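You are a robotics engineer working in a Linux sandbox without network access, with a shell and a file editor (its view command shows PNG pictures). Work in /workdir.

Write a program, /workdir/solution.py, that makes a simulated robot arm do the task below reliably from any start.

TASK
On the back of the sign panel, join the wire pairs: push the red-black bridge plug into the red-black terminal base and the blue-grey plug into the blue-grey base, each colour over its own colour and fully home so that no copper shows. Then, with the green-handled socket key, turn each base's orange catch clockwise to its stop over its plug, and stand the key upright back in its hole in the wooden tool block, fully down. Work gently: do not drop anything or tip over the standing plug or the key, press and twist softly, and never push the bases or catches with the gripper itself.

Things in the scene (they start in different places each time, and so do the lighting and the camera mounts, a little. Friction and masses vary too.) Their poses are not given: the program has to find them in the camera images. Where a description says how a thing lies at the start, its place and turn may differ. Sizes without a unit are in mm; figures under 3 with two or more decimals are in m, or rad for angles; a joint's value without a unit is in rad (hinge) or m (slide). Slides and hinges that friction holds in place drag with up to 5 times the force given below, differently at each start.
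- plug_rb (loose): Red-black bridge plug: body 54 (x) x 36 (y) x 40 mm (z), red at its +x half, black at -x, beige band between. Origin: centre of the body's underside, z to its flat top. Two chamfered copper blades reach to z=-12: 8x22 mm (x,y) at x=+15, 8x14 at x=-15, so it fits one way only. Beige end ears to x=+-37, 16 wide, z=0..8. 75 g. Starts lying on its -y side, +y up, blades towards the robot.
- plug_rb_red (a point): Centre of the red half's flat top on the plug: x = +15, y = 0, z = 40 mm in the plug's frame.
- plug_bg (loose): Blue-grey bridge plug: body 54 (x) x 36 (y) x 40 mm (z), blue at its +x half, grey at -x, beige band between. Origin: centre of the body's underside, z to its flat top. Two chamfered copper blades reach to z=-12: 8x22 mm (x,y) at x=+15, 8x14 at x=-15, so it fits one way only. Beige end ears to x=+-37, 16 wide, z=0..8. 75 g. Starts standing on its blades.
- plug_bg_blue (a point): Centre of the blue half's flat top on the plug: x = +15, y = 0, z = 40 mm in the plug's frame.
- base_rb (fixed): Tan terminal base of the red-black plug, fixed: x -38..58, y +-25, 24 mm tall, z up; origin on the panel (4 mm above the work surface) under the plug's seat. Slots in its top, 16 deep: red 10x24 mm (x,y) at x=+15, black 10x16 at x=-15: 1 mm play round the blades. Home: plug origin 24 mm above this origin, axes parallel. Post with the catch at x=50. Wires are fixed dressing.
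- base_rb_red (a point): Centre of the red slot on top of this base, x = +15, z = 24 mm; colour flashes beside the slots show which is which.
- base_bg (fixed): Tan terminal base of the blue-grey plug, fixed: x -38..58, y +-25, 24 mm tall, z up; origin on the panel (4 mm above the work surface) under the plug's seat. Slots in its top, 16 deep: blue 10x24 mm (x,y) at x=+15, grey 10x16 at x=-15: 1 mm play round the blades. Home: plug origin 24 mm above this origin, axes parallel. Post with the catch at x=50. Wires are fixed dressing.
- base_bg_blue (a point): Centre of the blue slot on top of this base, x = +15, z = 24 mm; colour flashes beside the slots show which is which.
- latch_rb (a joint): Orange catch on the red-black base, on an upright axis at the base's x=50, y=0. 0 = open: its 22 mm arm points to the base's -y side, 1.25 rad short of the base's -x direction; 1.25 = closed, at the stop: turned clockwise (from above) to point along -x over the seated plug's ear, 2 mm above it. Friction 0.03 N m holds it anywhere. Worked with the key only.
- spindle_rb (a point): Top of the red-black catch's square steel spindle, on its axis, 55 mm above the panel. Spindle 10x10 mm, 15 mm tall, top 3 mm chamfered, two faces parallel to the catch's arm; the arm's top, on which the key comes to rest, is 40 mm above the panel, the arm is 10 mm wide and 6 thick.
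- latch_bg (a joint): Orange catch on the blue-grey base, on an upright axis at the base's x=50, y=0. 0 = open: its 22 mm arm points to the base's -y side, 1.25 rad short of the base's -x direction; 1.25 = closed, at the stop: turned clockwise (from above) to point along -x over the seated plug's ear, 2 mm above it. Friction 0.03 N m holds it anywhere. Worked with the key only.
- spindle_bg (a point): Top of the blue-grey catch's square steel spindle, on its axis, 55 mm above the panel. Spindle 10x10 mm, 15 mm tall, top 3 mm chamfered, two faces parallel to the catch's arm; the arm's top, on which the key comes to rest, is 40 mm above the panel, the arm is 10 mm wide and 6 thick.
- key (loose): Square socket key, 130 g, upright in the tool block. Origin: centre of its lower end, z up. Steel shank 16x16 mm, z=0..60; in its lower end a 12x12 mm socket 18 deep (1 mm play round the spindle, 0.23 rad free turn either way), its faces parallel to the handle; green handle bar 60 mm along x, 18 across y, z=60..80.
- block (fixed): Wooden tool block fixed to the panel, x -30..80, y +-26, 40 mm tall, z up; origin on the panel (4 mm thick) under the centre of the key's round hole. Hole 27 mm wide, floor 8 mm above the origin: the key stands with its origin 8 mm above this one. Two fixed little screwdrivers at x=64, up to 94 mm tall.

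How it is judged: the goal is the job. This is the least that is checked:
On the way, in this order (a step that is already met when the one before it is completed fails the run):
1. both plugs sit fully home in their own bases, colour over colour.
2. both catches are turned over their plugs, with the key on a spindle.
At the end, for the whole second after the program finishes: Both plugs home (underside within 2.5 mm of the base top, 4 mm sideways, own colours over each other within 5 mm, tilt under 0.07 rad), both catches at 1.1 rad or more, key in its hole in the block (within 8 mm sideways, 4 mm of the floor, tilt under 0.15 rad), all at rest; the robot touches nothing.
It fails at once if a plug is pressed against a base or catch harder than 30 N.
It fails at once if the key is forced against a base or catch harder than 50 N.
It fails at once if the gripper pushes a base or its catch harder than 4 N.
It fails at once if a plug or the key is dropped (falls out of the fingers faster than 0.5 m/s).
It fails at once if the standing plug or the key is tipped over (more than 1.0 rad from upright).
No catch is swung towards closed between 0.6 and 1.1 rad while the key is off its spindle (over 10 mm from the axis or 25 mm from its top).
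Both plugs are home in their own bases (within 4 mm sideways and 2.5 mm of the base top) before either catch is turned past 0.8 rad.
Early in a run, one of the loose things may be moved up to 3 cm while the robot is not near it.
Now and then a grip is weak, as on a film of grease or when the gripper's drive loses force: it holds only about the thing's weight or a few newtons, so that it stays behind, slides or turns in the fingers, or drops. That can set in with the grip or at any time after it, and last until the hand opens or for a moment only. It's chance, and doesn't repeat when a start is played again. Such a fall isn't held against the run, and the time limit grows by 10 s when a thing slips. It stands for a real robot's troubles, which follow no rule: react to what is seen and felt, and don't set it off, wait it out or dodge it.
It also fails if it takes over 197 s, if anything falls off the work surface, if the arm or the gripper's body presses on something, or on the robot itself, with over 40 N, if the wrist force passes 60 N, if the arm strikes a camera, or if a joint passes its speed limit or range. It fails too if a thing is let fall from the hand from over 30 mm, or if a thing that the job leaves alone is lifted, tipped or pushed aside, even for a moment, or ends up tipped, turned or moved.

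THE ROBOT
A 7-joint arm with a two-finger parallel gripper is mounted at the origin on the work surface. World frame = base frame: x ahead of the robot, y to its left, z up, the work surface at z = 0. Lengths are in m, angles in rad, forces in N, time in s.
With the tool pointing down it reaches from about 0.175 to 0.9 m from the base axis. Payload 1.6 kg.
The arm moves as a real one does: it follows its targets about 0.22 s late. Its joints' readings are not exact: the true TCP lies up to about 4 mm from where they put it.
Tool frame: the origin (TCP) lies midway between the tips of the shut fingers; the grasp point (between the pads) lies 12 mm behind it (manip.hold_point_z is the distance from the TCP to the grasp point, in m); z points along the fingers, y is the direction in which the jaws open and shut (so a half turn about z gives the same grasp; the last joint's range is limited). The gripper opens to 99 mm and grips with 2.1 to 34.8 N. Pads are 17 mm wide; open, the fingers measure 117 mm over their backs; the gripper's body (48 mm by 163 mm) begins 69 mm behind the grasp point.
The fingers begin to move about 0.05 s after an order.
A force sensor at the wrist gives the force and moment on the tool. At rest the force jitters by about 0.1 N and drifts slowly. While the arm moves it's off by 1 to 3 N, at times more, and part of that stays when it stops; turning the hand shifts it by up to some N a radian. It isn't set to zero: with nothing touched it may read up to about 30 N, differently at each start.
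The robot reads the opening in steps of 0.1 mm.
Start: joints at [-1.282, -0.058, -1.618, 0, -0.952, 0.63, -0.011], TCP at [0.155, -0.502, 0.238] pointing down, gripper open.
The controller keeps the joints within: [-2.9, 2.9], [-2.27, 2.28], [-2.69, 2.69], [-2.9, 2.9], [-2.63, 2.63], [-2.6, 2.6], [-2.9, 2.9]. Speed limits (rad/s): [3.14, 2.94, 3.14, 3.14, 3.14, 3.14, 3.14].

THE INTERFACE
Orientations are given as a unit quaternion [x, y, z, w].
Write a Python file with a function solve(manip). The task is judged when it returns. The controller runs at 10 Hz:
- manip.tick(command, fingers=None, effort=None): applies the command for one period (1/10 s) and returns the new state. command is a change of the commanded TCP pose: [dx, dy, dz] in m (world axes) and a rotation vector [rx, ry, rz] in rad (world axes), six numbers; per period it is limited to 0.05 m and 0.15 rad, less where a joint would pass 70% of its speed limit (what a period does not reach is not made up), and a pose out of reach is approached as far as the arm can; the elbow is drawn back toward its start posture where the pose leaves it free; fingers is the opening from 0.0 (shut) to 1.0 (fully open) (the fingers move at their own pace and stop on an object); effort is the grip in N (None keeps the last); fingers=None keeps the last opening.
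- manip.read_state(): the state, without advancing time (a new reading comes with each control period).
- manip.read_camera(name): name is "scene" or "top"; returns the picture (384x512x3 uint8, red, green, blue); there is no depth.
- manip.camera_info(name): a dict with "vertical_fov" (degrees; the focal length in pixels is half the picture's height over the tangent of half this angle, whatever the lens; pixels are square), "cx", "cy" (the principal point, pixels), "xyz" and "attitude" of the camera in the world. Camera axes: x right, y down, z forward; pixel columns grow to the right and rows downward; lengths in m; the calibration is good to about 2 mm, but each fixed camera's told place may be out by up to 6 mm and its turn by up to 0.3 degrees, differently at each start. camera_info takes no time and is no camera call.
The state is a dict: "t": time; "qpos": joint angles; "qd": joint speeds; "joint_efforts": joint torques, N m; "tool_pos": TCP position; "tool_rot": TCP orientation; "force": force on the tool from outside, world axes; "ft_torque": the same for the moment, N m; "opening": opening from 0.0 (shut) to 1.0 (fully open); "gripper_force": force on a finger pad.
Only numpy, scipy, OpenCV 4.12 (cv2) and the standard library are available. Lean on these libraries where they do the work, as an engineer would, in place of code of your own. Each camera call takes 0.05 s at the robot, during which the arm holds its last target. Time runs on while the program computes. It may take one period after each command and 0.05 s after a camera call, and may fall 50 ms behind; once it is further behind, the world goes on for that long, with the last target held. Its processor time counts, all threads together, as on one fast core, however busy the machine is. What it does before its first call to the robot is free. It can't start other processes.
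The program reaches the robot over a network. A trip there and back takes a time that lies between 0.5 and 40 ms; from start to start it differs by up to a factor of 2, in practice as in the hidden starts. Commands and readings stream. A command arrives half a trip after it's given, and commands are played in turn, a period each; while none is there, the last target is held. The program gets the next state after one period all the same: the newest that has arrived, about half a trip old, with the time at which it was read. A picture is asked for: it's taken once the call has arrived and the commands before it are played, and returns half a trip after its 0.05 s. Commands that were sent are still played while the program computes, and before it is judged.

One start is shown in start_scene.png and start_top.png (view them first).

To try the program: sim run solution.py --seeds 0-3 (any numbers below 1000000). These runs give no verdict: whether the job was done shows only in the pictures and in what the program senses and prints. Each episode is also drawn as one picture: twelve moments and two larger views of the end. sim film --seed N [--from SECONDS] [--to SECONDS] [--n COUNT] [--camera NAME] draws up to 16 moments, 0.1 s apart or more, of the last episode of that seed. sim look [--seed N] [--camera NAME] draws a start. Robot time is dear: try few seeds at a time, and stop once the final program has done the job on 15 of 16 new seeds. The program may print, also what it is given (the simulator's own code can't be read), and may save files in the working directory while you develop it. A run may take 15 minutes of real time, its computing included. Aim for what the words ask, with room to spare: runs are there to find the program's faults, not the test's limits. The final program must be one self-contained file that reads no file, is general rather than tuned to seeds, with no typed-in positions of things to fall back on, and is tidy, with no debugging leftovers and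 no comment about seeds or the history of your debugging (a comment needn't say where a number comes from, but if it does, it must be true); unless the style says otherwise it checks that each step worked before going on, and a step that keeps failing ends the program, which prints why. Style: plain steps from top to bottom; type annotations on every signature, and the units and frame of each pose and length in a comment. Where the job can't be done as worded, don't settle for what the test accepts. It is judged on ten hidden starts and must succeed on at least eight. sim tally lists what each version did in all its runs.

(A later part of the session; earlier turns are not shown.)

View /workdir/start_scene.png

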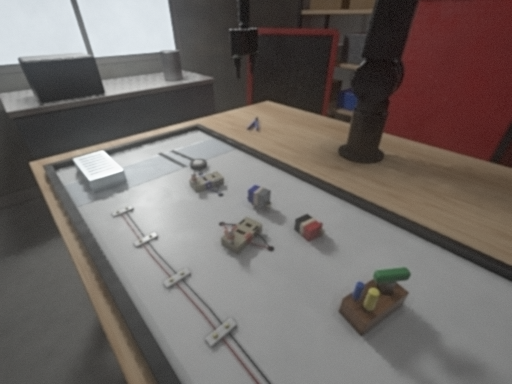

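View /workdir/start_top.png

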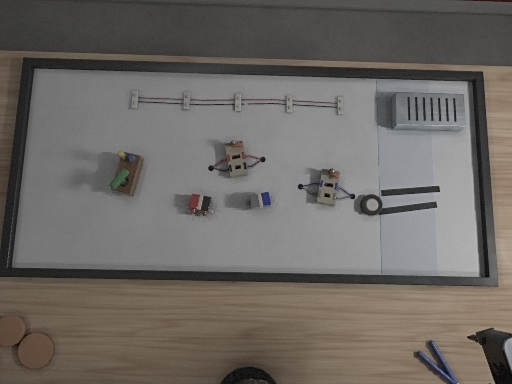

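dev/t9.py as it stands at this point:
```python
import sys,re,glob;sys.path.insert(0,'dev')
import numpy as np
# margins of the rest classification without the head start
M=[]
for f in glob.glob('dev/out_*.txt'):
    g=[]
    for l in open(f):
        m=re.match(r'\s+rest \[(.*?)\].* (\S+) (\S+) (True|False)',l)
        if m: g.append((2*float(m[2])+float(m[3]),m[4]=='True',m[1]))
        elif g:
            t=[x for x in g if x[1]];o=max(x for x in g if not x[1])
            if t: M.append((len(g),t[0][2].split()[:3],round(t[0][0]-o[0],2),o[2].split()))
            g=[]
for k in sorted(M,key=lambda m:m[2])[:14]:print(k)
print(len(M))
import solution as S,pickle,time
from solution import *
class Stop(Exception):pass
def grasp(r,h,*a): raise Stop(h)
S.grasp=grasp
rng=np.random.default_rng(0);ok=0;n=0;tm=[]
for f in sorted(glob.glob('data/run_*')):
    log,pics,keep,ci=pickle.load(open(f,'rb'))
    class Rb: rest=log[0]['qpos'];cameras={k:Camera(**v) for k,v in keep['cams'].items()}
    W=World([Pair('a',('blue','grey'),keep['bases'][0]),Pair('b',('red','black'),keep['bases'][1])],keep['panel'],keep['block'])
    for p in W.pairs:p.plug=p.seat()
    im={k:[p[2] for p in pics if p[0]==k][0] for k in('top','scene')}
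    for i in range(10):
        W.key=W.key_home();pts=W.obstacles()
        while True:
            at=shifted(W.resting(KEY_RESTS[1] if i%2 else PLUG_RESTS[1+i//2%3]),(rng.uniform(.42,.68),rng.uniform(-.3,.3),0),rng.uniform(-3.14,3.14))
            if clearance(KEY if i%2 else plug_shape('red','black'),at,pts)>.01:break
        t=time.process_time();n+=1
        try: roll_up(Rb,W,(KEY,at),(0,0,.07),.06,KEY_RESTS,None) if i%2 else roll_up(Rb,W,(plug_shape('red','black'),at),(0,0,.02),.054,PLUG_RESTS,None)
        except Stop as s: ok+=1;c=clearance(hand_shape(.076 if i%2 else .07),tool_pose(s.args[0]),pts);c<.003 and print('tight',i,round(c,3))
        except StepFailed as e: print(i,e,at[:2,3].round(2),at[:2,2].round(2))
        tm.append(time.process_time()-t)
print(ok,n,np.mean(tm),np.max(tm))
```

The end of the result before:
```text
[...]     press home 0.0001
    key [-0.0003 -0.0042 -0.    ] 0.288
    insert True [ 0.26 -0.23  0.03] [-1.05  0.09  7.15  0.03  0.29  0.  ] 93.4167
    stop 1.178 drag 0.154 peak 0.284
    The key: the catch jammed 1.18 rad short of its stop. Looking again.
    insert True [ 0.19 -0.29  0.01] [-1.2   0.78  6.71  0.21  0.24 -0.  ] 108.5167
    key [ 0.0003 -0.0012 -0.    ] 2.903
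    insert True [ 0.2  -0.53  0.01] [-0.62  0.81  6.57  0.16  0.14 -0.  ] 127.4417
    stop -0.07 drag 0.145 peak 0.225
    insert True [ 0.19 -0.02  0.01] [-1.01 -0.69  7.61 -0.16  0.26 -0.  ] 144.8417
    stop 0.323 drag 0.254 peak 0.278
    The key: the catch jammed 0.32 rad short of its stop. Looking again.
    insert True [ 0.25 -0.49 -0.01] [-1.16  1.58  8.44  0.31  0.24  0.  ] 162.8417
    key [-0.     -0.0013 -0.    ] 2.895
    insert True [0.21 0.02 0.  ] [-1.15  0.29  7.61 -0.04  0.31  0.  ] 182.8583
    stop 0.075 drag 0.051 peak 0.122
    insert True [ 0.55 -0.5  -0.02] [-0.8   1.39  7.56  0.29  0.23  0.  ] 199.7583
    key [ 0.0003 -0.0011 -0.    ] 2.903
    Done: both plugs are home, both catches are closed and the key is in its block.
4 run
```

```bash
cd /workdir; awk '/^seed 9: ran/,/^seed 5 dr/' dev/out_5,7,8,9.txt | grep -E "turn|insert|stop" | cut -c1-90 | sed -n '3,100p' | awk 'NR%2 || /stop/';  awk '/^seed 8: ran/,/^seed 9: ran/' dev/out_5,7,8,9.txt | grep -vE "turn" | cut -c1-150 | head -70; sed -i "s/import sys,re,glob;sys.path.insert(0,'dev')/import sys,re,glob;sys.path.insert(0,'.')/" dev/t9.py; python3 dev/t9.py | tail -n +15
```

View /workdir/dev/z.png

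```text
    insert True [ 0.26 -0.23  0.03] [-1.05  0.09  7.15  0.03  0.29  0.  ] 93.4167
    turn 1.525 1.57 0.132 0.0 [ 0.2  0.4 -0.2] 17.8
    turn 1.435 1.525 0.135 0.003 [0.2 0.9 0.7] 17.8
    turn 1.345 1.445 0.155 0.013 [ 1.8 -0.1  0.2] 17.8
    turn 1.255 1.357 0.162 0.018 [ 1.9 -1.6  0.2] 17.8
    turn 1.165 1.267 0.154 0.01 [ 0.8 -2.7  0.9] 17.8
    turn 1.075 1.178 0.284 0.105 [ 0.3 -2.1 -0.3] 17.8
    stop 1.178 drag 0.154 peak 0.284
    The key: the catch jammed 1.18 rad short of its stop. Looking again.
    insert True [ 0.2  -0.53  0.01] [-0.62  0.81  6.57  0.16  0.14 -0.  ] 127.4417
    turn 1.453 1.497 0.018 0.0 [-0.4 -0.1  0.2] 17.8
    turn 1.363 1.453 0.031 0.007 [0.1 0.7 0.3] 17.8
    turn 1.273 1.373 0.053 0.023 [ 0.5 -1.5 -0.4] 17.8
    turn 1.183 1.285 0.07 0.019 [-0.1 -2.1  0.2] 17.8
    turn 1.093 1.196 0.053 0.014 [ 0.6 -2.3 -0.2] 17.8
    turn 1.003 1.106 0.149 0.089 [ 0.4 -3.3  0.1] 17.8
    turn 0.913 1.017 0.15 0.099 [-0.5 -2.4 -0.4] 17.8
    turn 0.823 0.927 0.149 0.1 [-0.6 -3.8 -0.8] 17.8
    turn 0.733 0.837 0.133 0.077 [-1.4 -3.3 -0.9] 17.8
    turn 0.643 0.747 0.168 0.072 [ 0.1 -3.3 -1.6] 17.8
    turn 0.553 0.657 0.164 0.015 [-0.1 -2.1 -0.9] 17.8
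    turn 0.463 0.567 0.151 0.003 [-0.7 -2.2 -1.1] 17.8
    turn 0.373 0.477 0.158 0.003 [-1.  -2.  -1.7] 17.8
    turn 0.283 0.387 0.154 0.002 [-1.1 -2.7 -1. ] 17.8
    turn 0.193 0.297 0.149 0.013 [-0.2 -2.1 -0.4] 17.8
    turn 0.13 0.211 0.152 0.004 [-1.2 -2.4  0. ] 17.8
    turn 0.095 0.145 0.148 -0.011 [-0.5 -1.1 -0.8] 17.8
    turn 0.071 0.104 0.14 -0.013 [-1.4 -1.3 -0.1] 17.8
    turn 0.047 0.075 0.146 -0.007 [-1.9 -1.1  0.7] 17.8
    turn 0.023 0.051 0.159 0.003 [-1.8 -1.1  1.9] 17.8
    turn -0.001 0.026 0.129 -0.007 [-2.  -1.3  2.8] 17.8
    turn -0.025 0.002 0.161 -0.007 [-2.1 -1.5  3.1] 17.8
    turn -0.049 -0.022 0.145 -0.003 [-2.3 -1.2  3. ] 17.8
    turn -0.073 -0.046 0.145 -0.002 [-1.8 -1.1  2.9] 17.8
    turn -0.097 -0.07 0.225 0.057 [-2.2 -0.4  4.9] 17.8
    stop -0.07 drag 0.145 peak 0.225
    insert True [ 0.19 -0.02  0.01] [-1.01 -0.69  7.61 -0.16  0.26 -0.  ] 144.8417
    turn 1.525 1.57 0.129 0.0 [-0. -0. -0.] 17.8
    turn 1.435 1.525 0.136 0.004 [-0.9 -0.4  0.4] 17.8
    turn 1.345 1.446 0.144 0.007 [-1.  -0.4  0.2] 17.8
    turn 1.255 1.357 0.128 0.003 [ 1.3 -0.1 -1. ] 17.8
    turn 1.165 1.267 0.141 0.01 [ 0.7 -0.6  1.2] 17.8
    turn 1.075 1.178 0.227 0.048 [ 0.8 -1.6  0. ] 17.8
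    turn 0.985 1.088 0.254 0.107 [ 0.9 -1.8  0.3] 17.8
    turn 0.895 0.998 0.253 0.112 [ 0.  -2.1  0.6] 17.8
    turn 0.805 0.908 0.265 0.092 [ 1.2 -2.3  0.2] 17.8
    turn 0.715 0.818 0.247 0.101 [ 0.3 -2.   0.5] 17.8
    turn 0.625 0.728 0.265 0.031 [ 0.4 -2.2  1. ] 17.8
    turn 0.535 0.638 0.244 0.005 [-0.4 -1.7  1.3] 17.8
    turn 0.445 0.548 0.254 0.009 [ 0.1 -2.3  0.2] 17.8
    turn 0.355 0.458 0.256 0.002 [-0.5 -1.8  1.2] 17.8
seed 8: ran (144.47 s, 9.68 s of it while the program computed)
  peaks (forces smoothed over 0.04 s; joint_speed as a share of its limit): {'wrist_N': 8.53, 'joint_speed': 0.53}
  printed:
    TAG 123893
    finger top 0.94 [-0.0042 -0.0056 -0.0006]
    finger scene 0.2 [-0.0001  0.0011 -0.0013]
    finger top 0.98 [-0.0037 -0.0064 -0.0005]
    finger scene 0.78 [ 0.001   0.0003 -0.0016]
    finger top 0.96 [-0.0025 -0.0071 -0.0002]
    finger scene 0.52 [ 0.0027 -0.0013 -0.0016]
    finger scene 0.84 [ 0.0024 -0.0004 -0.0023]
    tie 0.5203360390627897 [0.00413949 0.00364608] 0.03387816239161773
    tie 0.7331586467374384 [0.004545   0.00430801] 0.008043782939805566
    calib 0.006871615138548545 [ 0.3  0.3 -0.5 -0.1 -1.2  0.2 -0.8  1.1 -0.2  0.1  0.4  0.1  0.9 -0.3
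     -0.   1.3  0.5  0.4 -0.9  1.   0.   0.5  1.1  0.8  1.   0.4]
      rest [0.    0.    1.    0.019] [0.5294 0.1746] 1.086 0.74 0.32 False
      rest [0.    1.    0.    0.025] [0.5148 0.1857] 1.084 0.79 0.86 True
      rest [ 0.    -1.     0.     0.025] [0.55   0.1673] 1.091 0.73 0.76 False
      rest [ 0.     0.    -1.     0.047] [0.5323 0.1757] 1.077 0.66 0.63 False
      rest first fit [0.5148 0.1857]
    red-black [0.    1.    0.    0.025] [0.5148 0.1857] from seat [-0.1133  0.0095 -0.006 ] 0.878
      rest [0.    0.    1.    0.019] [ 0.5415 -0.0313] 2.64 0.77 0.84 True
      rest [0.    1.    0.    0.025] [ 0.534  -0.0493] 2.623 0.69 0.66 False
      rest [ 0.    -1.     0.     0.025] [ 0.5537 -0.0146] 2.639 0.67 0.64 False
      rest [ 0.     0.    -1.     0.047] [ 0.5433 -0.0317] 2.65 0.55 0.51 False
      rest first fit [ 0.5415 -0.0313]
    blue-grey [0.    0.    1.    0.019] [ 0.5415 -0.0313] from seat [-0.1075  0.1785 -0.012 ] 2.713
    plans [(np.float64(2.637829590011164), np.float64(-0.07544036486349821))]
    still 1.0 0.994
    insert True [-1.02 -0.14  0.07] [-1.68  0.32  6.45  0.18  0.34  0.  ] 34.0083
      rest [0.    0.    1.    0.019] [ 0.6379 -0.2198] -0.081 0.7 0.64 False
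      rest [0.    1.    0.    0.025] [ 0.6427 -0.2026] -0.037 0.67 0.15 False
      rest [ 0.    -1.     0.     0.025] [ 0.6412 -0.2427] -0.031 0.59 0.17 False
      rest [ 0.     0.    -1.     0.047] [ 0.641  -0.2222] -0.083 0.45 -0.01 False
      rest [0.    0.    1.    0.043] [ 0.6321 -0.215 ] -0.065 0.71 0.49 False
      rest [0.    1.    0.    0.049] [ 0.6367 -0.1977] -0.026 0.65 0.66 False
      rest [ 0.    -1.     0.     0.049] [ 0.6359 -0.2379] -0.015 0.56 0.7 False
      rest [ 0.     0.    -1.     0.071] [ 0.6353 -0.2173] -0.073 0.45 0.49 False
      rest [0.    0.    1.    0.031] [ 0.635  -0.2174] -0.071 0.7 0.77 True
      rest first fit [ 0.635  -0.2174]
    blue-grey [0.    0.    1.    0.031] [ 0.635  -0.2175] from seat [-0.0002 -0.0001 -0.    ] -0.003
      rest [0.    0.    1.    0.019] [0.5301 0.1743] 1.078 0.75 0.33 False
      rest [0.    1.    0.    0.025] [0.5151 0.1858] 1.082 0.8 0.87 True
      rest [ 0.    -1.     0.     0.025] [0.5502 0.1673] 1.093 0.73 0.77 False
      rest [ 0.     0.    -1.     0.047] [0.5318 0.1759] 1.085 0.66 0.65 False
      rest first fit [0.5151 0.1858]
    red-black [0.    1.    0.    0.025] [0.515  0.1858] from seat [-0.1131  0.0096 -0.006 ] 0.874
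    roll 0.0105 [ 0.531  0.177  0.022 -0.489 -0.611] [ 0.534  0.176  0.037 -0.489  0.96 ] 37.7083
    still 1.0 0.997
    set down True -0.0031 [-0.51  0.36  6.15 -0.35 -0.79  0.04] 54.65
      rest [0.    0.    1.    0.019] [0.5301 0.1764] 1.081 0.8 0.86 True
      rest [0.    1.    0.    0.025] [0.5137 0.1884] 1.087 0.74 0.32 False
      rest [ 0.    -1.     0.     0.025] [0.5489 0.1699] 1.087 0.69 0.3 False
      rest [ 0.     0.    -1.     0.047] [0.5318 0.178 ] 1.092 0.73 0.34 False
      rest first fit [0.5301 0.1764]
    red-black [0.    0.    1.    0.019] [0.53   0.1764] from seat [-0.1004 -0.0027 -0.012 ] 0.875
    plans [(np.float64(1.082849887379338), np.float64(0.2079662885013112))]
    still 1.0 0.998
    insert True [-2.36 -0.52  2.03] [-0.43  0.09  4.79  0.05  0.16  0.  ] 73.5167
    press home 0.0
      rest [0.    0.    1.    0.019] [0.6293 0.2011] 0.181 0.61 0.39 False
      rest [0.    1.    0.    0.025] [0.6286 0.2207] 0.246 0.63 0.08 False
      rest [ 0.    -1.     0.     0.025] [0.6354 0.1816] 0.114 0.64 0.04 False
      rest [ 0.     0.    -1.     0.047] [0.6316 0.2068] 0.209 0.58 0.11 False
      rest [0.    0.    1.    0.043] [0.6238 0.1971] 0.218 0.59 0.39 False
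      rest [0.    1.    0.    0.049] [0.6255 0.2184] 0.113 0.6 0.73 False
      rest [ 0.    -1.     0.     0.049] [0.6294 0.1781] 0.093 0.64 0.74 False
      rest [ 0.     0.    -1.     0.071] [0.626  0.2029] 0.226 0.57 0.52 False
      rest [0.    0.    1.    0.031] [0.6265 0.1997] 0.177 0.61 0.82 True
      rest first fit [0.6265 0.1997]
89
tight 6 -0.009
tight 5 -0.003
9 the arm cannot reach it with a leaning hand [0.45 0.14] [-0.98 -0.19]
tight 7 -0.0
99 100 0.10529950755999998 0.4167216639999989
```

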